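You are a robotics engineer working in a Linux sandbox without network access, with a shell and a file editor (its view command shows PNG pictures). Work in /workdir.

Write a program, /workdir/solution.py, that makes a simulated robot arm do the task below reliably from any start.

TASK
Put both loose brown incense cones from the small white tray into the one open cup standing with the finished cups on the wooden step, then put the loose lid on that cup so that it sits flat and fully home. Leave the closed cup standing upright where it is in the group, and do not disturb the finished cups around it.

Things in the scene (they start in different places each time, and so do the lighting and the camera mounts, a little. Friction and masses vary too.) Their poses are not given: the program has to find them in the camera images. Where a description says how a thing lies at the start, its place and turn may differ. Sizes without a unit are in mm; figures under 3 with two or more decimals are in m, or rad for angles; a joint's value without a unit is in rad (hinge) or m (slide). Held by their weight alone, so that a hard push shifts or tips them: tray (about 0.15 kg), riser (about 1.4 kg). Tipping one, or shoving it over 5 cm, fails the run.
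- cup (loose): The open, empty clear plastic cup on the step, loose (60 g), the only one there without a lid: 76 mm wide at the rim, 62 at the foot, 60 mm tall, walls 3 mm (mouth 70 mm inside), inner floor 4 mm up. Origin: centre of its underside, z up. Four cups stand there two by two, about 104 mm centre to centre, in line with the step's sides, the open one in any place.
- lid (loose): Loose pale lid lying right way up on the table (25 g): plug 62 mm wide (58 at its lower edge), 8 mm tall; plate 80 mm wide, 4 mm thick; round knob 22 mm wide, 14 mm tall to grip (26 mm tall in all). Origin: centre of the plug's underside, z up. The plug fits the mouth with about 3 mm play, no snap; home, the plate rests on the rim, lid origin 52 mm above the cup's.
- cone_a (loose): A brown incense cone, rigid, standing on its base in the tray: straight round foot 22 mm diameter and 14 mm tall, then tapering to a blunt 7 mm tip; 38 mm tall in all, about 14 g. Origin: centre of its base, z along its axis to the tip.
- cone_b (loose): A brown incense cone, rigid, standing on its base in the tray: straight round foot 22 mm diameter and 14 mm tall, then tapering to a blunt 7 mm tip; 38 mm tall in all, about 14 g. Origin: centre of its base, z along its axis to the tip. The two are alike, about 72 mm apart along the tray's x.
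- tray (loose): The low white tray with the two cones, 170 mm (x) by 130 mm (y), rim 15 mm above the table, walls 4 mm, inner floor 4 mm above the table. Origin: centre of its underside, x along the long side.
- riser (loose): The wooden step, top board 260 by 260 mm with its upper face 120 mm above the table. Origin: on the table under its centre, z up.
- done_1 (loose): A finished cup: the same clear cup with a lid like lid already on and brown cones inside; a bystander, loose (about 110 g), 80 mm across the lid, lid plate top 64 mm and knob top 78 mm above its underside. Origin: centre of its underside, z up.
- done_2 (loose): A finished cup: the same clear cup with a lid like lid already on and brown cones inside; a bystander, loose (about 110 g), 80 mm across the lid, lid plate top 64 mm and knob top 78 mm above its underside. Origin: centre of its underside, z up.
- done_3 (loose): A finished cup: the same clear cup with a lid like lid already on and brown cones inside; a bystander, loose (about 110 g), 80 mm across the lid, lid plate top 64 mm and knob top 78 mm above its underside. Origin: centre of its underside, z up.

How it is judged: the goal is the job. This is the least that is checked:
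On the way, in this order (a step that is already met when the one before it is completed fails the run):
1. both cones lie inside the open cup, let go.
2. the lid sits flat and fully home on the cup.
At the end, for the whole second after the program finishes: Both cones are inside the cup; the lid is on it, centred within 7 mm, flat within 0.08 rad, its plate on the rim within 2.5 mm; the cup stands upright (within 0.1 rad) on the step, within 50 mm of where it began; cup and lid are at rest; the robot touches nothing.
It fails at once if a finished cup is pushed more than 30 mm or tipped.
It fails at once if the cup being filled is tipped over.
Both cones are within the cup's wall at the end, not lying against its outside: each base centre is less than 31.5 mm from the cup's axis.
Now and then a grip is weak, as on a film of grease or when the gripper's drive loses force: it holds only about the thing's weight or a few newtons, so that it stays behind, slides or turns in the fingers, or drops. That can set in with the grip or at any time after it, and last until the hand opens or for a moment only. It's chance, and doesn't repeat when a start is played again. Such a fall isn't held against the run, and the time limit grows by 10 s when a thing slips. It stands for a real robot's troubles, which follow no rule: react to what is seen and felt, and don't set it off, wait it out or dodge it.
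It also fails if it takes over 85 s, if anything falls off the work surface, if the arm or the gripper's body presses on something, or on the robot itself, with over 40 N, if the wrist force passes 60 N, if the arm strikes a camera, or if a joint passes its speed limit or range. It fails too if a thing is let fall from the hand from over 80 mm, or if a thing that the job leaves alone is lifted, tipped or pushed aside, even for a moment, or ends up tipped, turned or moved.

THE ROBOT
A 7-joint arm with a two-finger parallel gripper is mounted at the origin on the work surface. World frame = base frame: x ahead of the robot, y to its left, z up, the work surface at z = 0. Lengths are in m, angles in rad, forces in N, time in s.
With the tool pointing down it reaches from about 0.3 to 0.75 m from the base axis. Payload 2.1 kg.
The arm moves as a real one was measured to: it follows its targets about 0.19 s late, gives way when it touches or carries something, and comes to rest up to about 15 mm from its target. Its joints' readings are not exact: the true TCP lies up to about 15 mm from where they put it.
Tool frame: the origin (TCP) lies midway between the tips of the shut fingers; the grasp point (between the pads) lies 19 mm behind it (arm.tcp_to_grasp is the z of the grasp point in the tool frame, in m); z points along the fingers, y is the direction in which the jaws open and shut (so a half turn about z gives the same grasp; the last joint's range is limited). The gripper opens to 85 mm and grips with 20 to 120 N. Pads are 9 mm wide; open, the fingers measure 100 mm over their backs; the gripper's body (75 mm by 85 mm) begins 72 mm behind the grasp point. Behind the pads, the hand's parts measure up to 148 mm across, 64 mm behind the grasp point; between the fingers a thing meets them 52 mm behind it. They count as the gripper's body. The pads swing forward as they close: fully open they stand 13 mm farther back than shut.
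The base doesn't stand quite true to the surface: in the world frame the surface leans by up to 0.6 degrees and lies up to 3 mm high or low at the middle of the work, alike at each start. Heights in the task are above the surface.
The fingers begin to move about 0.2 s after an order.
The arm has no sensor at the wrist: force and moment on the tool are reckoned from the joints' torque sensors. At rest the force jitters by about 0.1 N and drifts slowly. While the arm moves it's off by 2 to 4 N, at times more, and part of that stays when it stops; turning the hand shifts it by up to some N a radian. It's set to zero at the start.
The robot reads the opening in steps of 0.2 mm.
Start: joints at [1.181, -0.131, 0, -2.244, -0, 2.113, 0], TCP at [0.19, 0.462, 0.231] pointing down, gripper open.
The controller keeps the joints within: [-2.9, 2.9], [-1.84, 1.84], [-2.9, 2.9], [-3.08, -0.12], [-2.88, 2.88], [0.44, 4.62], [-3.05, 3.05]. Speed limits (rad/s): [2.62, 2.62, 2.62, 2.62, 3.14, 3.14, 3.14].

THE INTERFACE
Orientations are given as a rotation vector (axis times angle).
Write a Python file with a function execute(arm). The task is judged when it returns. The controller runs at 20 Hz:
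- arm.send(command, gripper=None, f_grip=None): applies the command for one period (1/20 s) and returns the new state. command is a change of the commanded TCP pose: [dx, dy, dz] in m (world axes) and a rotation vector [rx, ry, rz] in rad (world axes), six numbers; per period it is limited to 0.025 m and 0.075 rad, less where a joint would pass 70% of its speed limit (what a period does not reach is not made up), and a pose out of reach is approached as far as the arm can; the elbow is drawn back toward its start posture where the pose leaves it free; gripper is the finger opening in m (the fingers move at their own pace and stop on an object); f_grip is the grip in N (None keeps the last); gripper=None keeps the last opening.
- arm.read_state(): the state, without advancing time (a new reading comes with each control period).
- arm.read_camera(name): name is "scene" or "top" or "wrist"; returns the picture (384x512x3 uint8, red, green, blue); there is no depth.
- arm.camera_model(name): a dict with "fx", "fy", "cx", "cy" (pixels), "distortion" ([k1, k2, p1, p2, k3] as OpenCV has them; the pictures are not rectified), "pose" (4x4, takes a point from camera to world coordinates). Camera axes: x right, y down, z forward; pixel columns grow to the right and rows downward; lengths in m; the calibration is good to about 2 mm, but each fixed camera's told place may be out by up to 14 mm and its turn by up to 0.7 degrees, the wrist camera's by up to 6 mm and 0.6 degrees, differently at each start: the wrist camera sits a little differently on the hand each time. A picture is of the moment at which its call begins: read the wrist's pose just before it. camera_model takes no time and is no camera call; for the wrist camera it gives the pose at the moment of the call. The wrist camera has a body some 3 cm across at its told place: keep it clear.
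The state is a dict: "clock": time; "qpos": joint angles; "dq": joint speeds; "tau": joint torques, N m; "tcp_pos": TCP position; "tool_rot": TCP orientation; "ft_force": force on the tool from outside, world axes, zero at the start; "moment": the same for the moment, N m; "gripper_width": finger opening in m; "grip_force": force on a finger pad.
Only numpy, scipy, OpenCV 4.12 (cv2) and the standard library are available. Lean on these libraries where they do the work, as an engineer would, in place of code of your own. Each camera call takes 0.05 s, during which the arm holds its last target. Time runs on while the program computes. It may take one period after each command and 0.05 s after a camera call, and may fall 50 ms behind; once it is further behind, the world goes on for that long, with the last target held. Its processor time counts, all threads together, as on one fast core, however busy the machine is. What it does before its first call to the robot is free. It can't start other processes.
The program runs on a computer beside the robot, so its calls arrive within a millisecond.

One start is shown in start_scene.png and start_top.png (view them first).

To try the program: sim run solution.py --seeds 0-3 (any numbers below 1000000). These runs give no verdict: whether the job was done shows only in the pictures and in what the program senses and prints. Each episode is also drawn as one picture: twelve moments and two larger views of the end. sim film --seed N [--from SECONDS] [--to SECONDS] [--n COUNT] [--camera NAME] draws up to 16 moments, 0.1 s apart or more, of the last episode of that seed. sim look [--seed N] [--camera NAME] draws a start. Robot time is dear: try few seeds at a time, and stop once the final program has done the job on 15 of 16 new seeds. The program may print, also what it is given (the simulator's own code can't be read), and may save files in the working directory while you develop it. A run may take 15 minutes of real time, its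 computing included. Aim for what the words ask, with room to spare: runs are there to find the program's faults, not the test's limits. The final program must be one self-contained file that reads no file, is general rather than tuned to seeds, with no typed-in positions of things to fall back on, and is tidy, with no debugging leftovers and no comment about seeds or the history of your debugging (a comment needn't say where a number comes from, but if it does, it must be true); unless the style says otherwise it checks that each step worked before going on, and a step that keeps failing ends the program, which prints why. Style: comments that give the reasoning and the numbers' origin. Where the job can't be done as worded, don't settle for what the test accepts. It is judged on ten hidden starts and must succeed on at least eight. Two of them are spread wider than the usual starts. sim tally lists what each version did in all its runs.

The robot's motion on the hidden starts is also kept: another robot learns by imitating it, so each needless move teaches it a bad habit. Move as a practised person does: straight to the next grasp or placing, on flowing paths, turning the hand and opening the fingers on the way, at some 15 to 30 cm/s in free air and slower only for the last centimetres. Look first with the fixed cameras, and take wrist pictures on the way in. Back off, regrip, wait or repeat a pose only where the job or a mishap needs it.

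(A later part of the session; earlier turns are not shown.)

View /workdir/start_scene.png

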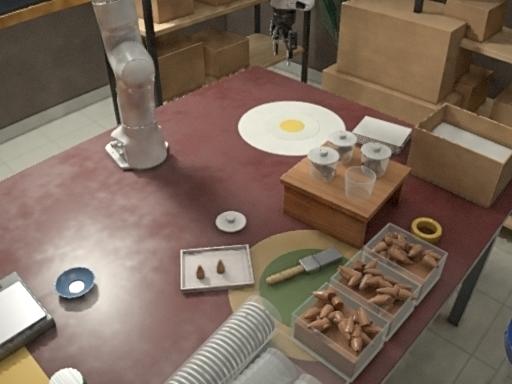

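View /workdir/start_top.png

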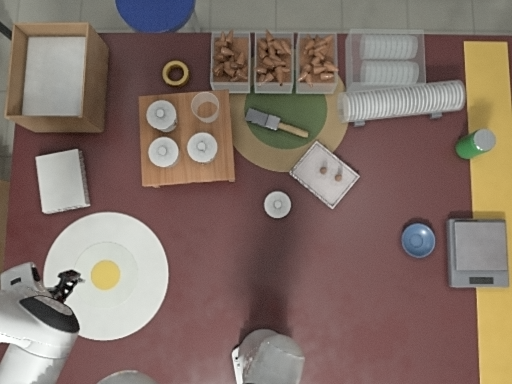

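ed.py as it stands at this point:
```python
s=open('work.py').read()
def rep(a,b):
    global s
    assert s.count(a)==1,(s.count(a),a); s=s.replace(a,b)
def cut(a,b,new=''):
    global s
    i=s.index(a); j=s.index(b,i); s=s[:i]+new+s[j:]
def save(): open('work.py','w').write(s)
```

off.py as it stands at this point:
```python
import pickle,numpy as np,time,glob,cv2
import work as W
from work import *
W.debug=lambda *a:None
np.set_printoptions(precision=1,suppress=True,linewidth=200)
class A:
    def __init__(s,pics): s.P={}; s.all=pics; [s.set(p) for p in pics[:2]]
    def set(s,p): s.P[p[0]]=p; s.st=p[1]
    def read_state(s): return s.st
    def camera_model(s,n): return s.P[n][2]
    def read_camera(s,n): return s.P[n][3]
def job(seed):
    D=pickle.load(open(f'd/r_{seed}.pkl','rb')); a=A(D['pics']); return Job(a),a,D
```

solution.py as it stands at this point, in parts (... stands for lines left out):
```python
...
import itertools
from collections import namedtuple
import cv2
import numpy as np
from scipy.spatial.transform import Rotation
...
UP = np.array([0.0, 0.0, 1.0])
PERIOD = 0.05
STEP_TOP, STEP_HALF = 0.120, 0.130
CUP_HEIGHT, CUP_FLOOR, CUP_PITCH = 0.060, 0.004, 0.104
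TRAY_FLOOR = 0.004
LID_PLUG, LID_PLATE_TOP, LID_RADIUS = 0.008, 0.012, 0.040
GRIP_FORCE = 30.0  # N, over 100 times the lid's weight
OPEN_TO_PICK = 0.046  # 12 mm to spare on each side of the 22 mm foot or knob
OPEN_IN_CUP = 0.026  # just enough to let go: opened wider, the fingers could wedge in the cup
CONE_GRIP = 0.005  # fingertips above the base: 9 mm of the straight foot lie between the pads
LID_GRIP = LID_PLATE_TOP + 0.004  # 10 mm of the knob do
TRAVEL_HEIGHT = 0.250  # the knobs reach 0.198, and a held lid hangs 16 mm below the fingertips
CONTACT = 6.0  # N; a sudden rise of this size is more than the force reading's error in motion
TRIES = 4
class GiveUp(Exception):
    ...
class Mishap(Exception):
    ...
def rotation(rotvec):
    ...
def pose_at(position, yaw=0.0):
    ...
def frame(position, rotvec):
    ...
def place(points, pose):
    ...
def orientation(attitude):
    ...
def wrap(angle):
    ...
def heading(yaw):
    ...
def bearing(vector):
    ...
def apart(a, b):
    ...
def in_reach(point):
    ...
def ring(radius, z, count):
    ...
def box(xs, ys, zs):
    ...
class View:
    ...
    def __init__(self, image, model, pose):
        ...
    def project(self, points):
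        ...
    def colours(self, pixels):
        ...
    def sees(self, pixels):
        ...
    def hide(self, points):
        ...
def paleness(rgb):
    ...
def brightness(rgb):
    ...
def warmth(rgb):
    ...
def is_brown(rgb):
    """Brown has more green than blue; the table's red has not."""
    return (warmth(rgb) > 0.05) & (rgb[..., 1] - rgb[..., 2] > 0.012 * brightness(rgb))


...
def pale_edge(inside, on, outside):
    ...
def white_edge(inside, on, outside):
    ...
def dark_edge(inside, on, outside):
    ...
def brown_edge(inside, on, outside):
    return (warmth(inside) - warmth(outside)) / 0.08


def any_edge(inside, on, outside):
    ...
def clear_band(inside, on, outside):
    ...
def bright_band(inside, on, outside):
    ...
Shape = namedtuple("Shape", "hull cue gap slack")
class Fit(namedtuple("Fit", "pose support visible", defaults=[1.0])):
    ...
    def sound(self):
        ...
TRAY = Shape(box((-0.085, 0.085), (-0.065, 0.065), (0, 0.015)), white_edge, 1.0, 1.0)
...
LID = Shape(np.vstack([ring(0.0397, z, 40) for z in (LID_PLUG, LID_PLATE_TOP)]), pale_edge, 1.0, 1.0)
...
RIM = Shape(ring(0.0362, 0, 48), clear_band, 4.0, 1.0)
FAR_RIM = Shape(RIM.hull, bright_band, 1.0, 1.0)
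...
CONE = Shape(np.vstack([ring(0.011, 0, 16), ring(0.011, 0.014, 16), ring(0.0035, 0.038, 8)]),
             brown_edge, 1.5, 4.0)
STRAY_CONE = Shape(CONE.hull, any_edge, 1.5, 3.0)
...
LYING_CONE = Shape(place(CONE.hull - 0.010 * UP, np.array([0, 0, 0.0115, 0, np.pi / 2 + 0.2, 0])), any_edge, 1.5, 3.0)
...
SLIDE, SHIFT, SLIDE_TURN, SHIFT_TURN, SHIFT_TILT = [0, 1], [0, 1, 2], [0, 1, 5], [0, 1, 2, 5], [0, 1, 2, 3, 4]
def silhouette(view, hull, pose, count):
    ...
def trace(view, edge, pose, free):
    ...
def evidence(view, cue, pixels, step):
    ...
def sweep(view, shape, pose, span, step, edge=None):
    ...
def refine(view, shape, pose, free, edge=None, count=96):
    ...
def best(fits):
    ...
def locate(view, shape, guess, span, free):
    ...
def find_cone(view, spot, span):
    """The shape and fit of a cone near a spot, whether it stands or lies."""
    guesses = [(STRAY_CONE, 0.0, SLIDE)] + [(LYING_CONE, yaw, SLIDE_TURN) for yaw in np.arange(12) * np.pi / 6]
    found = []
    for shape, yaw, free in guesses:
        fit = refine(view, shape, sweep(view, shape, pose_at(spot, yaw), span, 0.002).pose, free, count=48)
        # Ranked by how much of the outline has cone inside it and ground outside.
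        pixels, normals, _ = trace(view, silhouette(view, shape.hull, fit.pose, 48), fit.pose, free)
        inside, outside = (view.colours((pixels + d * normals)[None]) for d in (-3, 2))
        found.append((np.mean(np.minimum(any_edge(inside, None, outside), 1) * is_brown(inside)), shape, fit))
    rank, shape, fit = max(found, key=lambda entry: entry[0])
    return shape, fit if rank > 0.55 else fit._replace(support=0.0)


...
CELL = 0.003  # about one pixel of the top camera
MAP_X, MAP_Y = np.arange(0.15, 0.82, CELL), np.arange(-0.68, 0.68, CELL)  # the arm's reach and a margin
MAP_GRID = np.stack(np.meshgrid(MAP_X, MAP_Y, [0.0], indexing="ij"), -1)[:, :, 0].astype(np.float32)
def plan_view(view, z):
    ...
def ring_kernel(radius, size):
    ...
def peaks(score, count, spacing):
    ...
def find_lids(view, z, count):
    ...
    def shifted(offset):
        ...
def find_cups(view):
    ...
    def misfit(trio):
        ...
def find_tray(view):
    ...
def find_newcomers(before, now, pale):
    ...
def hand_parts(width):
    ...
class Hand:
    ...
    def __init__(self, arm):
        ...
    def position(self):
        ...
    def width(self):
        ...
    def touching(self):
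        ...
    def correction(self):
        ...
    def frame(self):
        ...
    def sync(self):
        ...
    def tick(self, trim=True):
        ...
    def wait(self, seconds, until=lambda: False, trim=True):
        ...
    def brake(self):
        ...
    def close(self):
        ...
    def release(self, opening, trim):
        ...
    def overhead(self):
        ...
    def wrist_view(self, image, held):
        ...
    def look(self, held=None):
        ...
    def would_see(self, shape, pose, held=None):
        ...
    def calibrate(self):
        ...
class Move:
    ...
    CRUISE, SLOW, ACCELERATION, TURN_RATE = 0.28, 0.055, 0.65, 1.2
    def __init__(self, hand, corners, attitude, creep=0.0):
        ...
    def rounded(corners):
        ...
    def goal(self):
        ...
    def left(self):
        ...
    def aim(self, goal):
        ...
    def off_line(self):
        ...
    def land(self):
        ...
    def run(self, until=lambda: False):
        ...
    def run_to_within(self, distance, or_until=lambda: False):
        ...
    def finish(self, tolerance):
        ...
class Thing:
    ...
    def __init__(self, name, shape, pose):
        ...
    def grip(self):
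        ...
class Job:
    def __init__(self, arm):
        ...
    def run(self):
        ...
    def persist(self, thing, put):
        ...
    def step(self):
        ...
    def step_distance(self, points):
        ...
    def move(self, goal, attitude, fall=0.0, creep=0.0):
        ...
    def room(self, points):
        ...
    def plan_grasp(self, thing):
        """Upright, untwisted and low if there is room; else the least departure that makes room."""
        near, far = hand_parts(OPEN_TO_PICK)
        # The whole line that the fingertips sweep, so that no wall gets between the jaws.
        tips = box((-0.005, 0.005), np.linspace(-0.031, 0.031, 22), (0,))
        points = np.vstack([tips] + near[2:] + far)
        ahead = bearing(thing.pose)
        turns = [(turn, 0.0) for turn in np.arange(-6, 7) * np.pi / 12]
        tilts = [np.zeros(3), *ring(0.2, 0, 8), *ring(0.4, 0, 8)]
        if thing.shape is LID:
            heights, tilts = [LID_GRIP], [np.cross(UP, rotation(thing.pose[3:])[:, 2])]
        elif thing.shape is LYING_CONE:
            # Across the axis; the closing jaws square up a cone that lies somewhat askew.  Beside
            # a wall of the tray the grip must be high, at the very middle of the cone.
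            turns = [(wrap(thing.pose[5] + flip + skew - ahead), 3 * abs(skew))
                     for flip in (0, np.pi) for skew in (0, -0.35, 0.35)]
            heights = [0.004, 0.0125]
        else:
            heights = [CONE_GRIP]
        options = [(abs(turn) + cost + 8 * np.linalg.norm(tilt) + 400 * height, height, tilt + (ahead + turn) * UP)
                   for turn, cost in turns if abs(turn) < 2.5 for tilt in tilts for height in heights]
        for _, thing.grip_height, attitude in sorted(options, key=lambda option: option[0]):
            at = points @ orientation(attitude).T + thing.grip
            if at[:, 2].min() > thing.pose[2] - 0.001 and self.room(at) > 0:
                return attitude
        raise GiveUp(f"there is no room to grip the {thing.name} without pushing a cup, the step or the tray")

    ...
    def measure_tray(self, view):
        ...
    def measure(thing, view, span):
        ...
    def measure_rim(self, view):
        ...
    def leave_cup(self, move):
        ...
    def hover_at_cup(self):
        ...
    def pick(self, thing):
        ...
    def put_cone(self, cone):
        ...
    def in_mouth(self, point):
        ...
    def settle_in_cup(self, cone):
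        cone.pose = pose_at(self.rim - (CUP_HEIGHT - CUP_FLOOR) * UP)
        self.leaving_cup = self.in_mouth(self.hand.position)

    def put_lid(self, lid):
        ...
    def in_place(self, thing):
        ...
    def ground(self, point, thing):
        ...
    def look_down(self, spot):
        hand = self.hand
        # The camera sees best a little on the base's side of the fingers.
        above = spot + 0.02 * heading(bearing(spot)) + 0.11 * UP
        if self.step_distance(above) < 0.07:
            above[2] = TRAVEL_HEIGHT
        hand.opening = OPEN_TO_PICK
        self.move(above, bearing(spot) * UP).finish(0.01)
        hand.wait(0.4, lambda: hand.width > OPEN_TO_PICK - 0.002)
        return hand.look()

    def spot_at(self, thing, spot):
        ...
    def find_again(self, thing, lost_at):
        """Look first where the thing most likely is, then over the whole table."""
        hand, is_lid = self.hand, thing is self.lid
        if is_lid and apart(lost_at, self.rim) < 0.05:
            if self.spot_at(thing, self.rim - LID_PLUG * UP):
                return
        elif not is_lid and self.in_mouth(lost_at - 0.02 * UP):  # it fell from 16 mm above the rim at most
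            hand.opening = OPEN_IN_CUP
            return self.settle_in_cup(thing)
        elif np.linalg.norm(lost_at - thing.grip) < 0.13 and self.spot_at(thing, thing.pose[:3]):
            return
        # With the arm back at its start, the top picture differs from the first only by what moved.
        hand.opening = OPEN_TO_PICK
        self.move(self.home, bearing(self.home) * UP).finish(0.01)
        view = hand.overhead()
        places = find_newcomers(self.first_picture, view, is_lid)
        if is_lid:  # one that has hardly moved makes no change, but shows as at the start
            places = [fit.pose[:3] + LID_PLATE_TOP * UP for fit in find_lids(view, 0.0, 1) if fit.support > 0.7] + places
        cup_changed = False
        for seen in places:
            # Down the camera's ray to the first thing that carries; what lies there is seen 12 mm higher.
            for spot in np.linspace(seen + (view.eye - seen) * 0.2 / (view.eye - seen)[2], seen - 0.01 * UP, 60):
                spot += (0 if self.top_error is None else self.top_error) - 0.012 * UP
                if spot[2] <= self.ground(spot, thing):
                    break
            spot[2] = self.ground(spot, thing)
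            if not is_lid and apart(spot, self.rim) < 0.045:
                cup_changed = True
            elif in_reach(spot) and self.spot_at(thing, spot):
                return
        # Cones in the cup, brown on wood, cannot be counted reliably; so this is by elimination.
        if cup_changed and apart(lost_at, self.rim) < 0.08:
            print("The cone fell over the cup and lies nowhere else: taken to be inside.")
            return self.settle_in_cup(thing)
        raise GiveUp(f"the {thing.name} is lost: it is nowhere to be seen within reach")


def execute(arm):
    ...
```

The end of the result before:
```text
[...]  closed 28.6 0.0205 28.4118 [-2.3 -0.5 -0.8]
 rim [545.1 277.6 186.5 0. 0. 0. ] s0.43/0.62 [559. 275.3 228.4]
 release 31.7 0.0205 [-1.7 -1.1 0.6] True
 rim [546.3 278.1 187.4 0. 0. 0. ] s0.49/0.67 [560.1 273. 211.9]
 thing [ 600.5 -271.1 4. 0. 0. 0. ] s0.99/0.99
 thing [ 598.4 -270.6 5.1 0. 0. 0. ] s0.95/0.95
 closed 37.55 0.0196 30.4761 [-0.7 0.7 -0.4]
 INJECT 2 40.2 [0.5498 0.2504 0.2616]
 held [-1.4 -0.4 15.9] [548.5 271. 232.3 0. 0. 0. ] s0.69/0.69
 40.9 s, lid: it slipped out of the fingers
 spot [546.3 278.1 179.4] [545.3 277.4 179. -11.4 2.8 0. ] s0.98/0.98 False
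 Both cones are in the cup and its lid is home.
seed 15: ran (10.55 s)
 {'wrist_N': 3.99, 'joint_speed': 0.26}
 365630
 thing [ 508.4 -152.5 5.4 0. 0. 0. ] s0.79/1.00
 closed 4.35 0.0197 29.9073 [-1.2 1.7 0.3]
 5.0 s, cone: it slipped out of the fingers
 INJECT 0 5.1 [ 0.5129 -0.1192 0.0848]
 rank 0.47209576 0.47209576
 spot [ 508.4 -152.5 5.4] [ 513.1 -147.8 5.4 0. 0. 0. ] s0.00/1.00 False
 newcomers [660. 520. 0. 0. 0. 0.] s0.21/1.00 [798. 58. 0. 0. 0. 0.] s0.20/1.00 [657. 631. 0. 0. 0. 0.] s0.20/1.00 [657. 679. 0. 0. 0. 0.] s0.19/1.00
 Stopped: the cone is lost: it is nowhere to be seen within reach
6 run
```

```bash
cd /workdir; python3 - <<'E'
import pickle,cv2,numpy as np
r=[]
for s,k in ((15,-5),(15,-1),(13,-4),(0,-4)):
    P=pickle.load(open(f'd/r_{s}.pkl','rb'))['pics']
    if k==-1: r.append(P[3][3])
    else: r.append(P[k][3])
cv2.imwrite('pics/a.png',cv2.resize(np.vstack([np.hstack(r[:2]),np.hstack(r[2:])]),None,fx=1.7,fy=1.7)[:,:,::-1])
E
grep -A4 'seed 15' r.log | head -12; grep -A8 'seed 15: ran' r.log | grep 'tray\|pads'
```

View /workdir/pics/a.png

```text
seed 15: ran (10.55 s)
  peaks (forces smoothed over 0.04 s; joint_speed as a share of its limit): {'wrist_N': 3.99, 'joint_speed': 0.26}
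  printed:
    365630
    pads [ 0.4  5.9 -3.8  0.   0.  -2.1] s1.00/1.00
--
seed 15 drawn, picture: /workdir/pics/film_59_15.png
6 run
    pads [ 0.4  5.9 -3.8  0.   0.  -2.1] s1.00/1.00
    tray [  488.1  -173.2     2.1     0.      0.  -2565.8] s0.80/0.81
    tray [  484.3  -171.      1.4     0.      0.  -2560.9] s0.75/0.81
```

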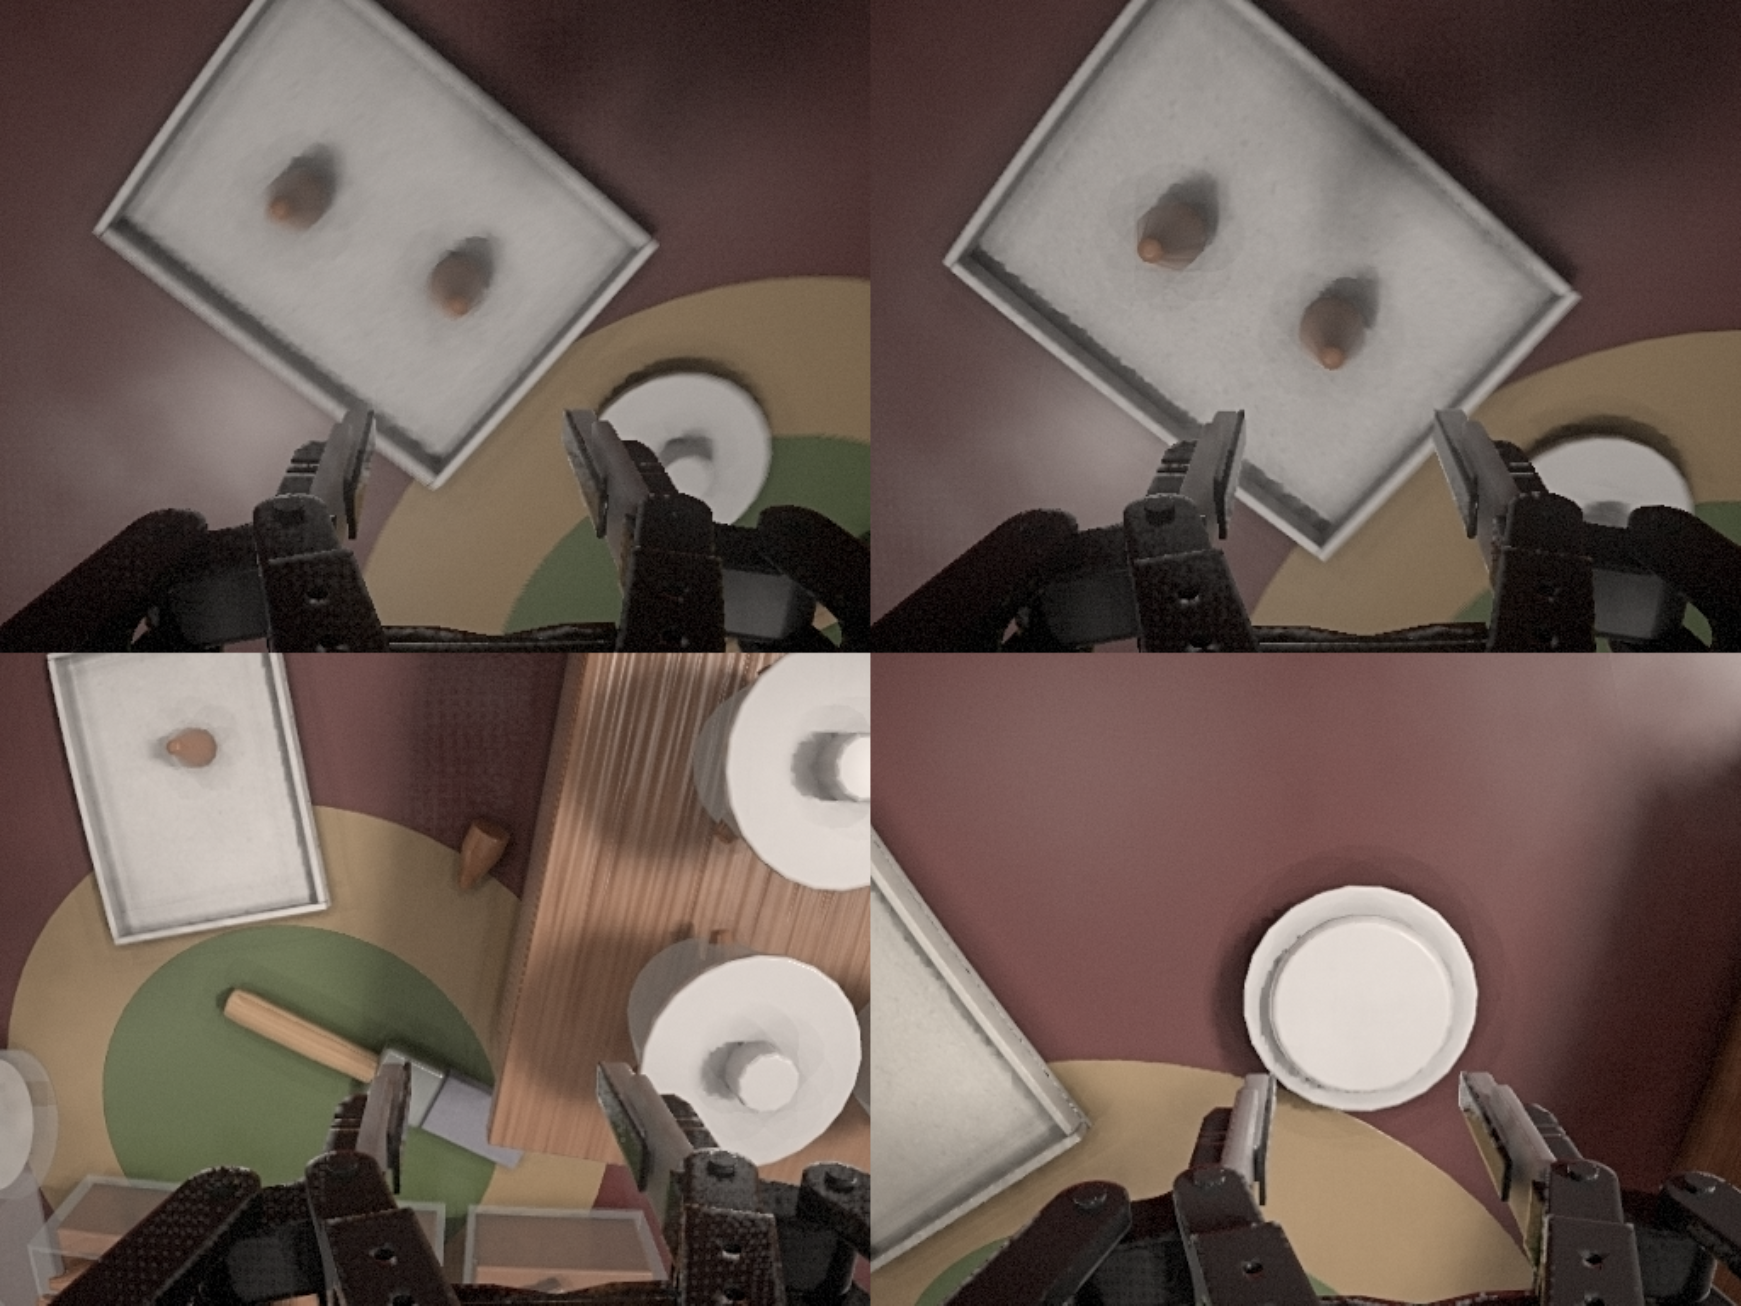

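```bash
cd /workdir; cp work.py old.py; python3 - <<'E'
from ed import *
rep("(warmth(rgb) > 0.05) & (rgb[..., 1] - rgb[..., 2] > 0.012 * brightness(rgb))","(warmth(rgb) > 0.03) & (rgb[..., 1] - rgb[..., 2] > 0.007 * brightness(rgb))")
rep("rank > 0.55 else","rank > 0.4 else")
rep("    return (warmth(inside) - warmth(outside)) / 0.08",'''    """A cone on the tray.  Lit from behind it is greyish, so darkness counts a little too."""
    darker = np.clip(dark_edge(inside, on, outside), 0, 0.3)
    return (warmth(inside) - warmth(outside)) / 0.06 + darker''')
rep("        hand.wait(0.4, lambda: hand.width > OPEN_TO_PICK - 0.002)\n","        hand.wait(0.5, lambda: np.linalg.norm(hand.position - above) < 0.004)  # in dim light, motion blurs\n")
rep("self.leaving_cup = self.in_mouth(self.hand.position)","self.leaving_cup = apart(self.hand.position, self.rim) < 0.05")
rep("for skew in (0, -0.35, 0.35)]","for skew in (0, -0.3, 0.3, -0.6, 0.6)]")
rep("*ring(0.2, 0, 8), *ring(0.4, 0, 8)]","*ring(0.2, 0, 8), *ring(0.35, 0, 12), *ring(0.5, 0, 12)]")
rep('''        raise GiveUp(f"the {thing.name} is lost: it is nowhere to be seen within reach")''','''        if not self.spot_at(thing, thing.pose[:3]):  # it may never have left its place
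            raise GiveUp(f"the {thing.name} is lost: it is nowhere to be seen within reach")''')
save()
E
cat > t19.py <<'E'
from off import *
import old; old.debug=W.debug
for seed in range(16):
    j,a,D=job(seed); P=D['pics']
    for k in (2,3):
        a.set(P[k]); v=j.hand.look(); j.measure_tray(v)
    o=[]
    for c in j.cones:
        f=locate(v,CONE,c.pose,.016,SLIDE); g=locate(v,old.CONE,c.pose,.016,SLIDE); R=[]; W.debug=lambda *a:R.append(a); sh,h=find_cone(v,c.pose[:3],.028)
        o.append('%s %.2f/%.2f old %.2f | %s %s rank %.2f %.2f s%.2f'%((f.pose-g.pose)[:2]*1e3,f.support,f.visible,g.support,'L' if sh is LYING_CONE else 'S',(h.pose-f.pose)[:2]*1e3,*R[0][1:],h.support))
    print(seed,*o,sep='   ')
j,a,D=job(15); P=D['pics']; a.set(P[4]); v=j.hand.look(); W.debug=print; print(find_cone(v,np.array([.5084,-.1525,.0054]),.028)[1],find_cone(v,np.array([.49,-.12,.0054])+[.04,-.08,0],.02)[1])
E
python3 t19.py; python3 - <<'E'
import pickle,cv2,numpy as np
r=[]
for s in (0,6,12,14):
    P=pickle.load(open(f'/workdir/d/r_{s}.pkl','rb'))['pics']; W=[p for p in P if p[0]=='wrist' and p[1]['gripper_width']>.024 and .2<p[1]['tcp_pos'][2]<.225]
    r.append(np.vstack([W[-1][3][60:340,130:430],P[-1][3][60:340,130:430]]))
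cv2.imwrite('/workdir/pics/a.png',np.hstack(r)[:,:,::-1])
E
```

View /workdir/pics/a.png

```text
0   [-0. -0.] 0.95/1.00 old 0.70 | S [0.  0.1] rank 0.81 0.81 s1.00   [-0.   0.1] 1.00/1.00 old 0.94 | S [ 0.1 -0.1] rank 0.93 0.93 s0.88
1   [ 0. -0.] 0.96/1.00 old 0.67 | S [-0.1 -0.2] rank 0.74 0.74 s0.83   [0.1 0.1] 0.97/1.00 old 0.93 | S [ 0.  -0.1] rank 0.93 0.93 s0.90
2   [0.1 0.2] 1.00/1.00 old 1.00 | S [ 0.1 -0.1] rank 1.00 1.00 s0.98   [0.2 0.1] 1.00/1.00 old 1.00 | S [-0.1 -0.2] rank 0.93 0.93 s0.90
3   [-0.1 -0.1] 0.97/1.00 old 0.97 | S [0.1 0. ] rank 0.95 0.95 s0.83   [-0. -0.] 1.00/1.00 old 0.83 | S [-0.  0.] rank 0.83 0.83 s1.00
4   [ 0.4 -0.5] 0.88/1.00 old 0.75 | S [-0.2 -0.8] rank 0.81 0.81 s0.69   [0.1 0. ] 0.97/1.00 old 0.95 | S [ 0.1 -0.1] rank 0.92 0.92 s0.85
5   [-0. -0.] 1.00/1.00 old 0.99 | S [0. 0.] rank 0.94 0.94 s0.94   [-0.   0.1] 0.40/0.42 old 0.43 | S [-0.  0.] rank 1.00 1.00 s0.40
6   [ 0. -0.] 0.95/1.00 old 0.91 | S [ 0.1 -0. ] rank 0.93 0.93 s0.83   [ 0.1 -0. ] 0.97/1.00 old 0.75 | S [-0.  0.] rank 0.81 0.81 s0.94
7   [ 0. -0.] 0.55/0.57 old 0.55 | S [-0.  0.] rank 1.00 1.00 s0.56   [-0.1 -0.1] 1.00/1.00 old 0.93 | S [ 0.1 -0. ] rank 0.98 0.98 s0.94
8   [-0.1  0. ] 0.95/1.00 old 1.00 | S [0.1 0. ] rank 0.91 0.91 s0.79   [-0.2 -0.1] 0.06/0.06 old 0.07 | L [-22.3 -29.9] rank 0.43 0.38 s0.52
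9   [0.  0.1] 0.90/0.90 old 0.90 | S [ 0.1 -0. ] rank 0.99 0.99 s0.90   [-0.  0.] 0.98/1.00 old 0.91 | S [ 0.1 -0.1] rank 0.89 0.89 s0.81
10   [-0.1 -0. ] 0.48/0.48 old 0.48 | S [-0.1 -0.1] rank 0.97 0.97 s0.46   [-0.1  0.1] 0.97/1.00 old 0.93 | S [0.2 0. ] rank 0.93 0.93 s0.83
11   [-0.1  0. ] 0.73/0.73 old 0.73 | S [0.  0.1] rank 1.00 1.00 s0.71   [-0.   0.1] 0.98/1.00 old 0.99 | S [0.2 0.1] rank 0.93 0.93 s0.85
12   [ 0. -0.] 0.94/1.00 old 0.85 | S [ 0.  -0.1] rank 0.94 0.94 s0.96   [0.  0.2] 0.98/1.00 old 0.98 | S [-0.  -0.1] rank 0.96 0.96 s0.88
13   [0. 0.] 1.00/1.00 old 0.98 | S [ 0.1 -0.1] rank 0.89 0.89 s0.83   [-0.1 -0.1] 0.96/1.00 old 0.60 | S [-0.1  0.1] rank 0.78 0.78 s1.00
14   [-0.  0.] 1.00/1.00 old 0.88 | S [0.  0.1] rank 0.90 0.90 s0.96   [-0.  0.] 0.99/1.00 old 0.93 | S [0.1 0. ] rank 0.92 0.92 s1.00
15   [0.  0.2] 0.99/1.00 old 0.78 | S [-0.1 -0. ] rank 0.82 0.82 s0.90   [-0.1  0.2] 1.00/1.00 old 0.79 | S [-0.1  0.1] rank 0.83 0.83 s1.00
rank 0.79271084 0.79271084
rank 0.093084045 0.0
Fit(pose=array([ 0.5, -0.1,  0. ,  0. ,  0. ,  0. ]), support=np.float64(0.9375), visible=np.float64(1.0)) Fit(pose=array([ 0.5, -0.2,  0. ,  0. ,  0. ,  5.7]), support=0.0, visible=np.float64(0.6875))
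```

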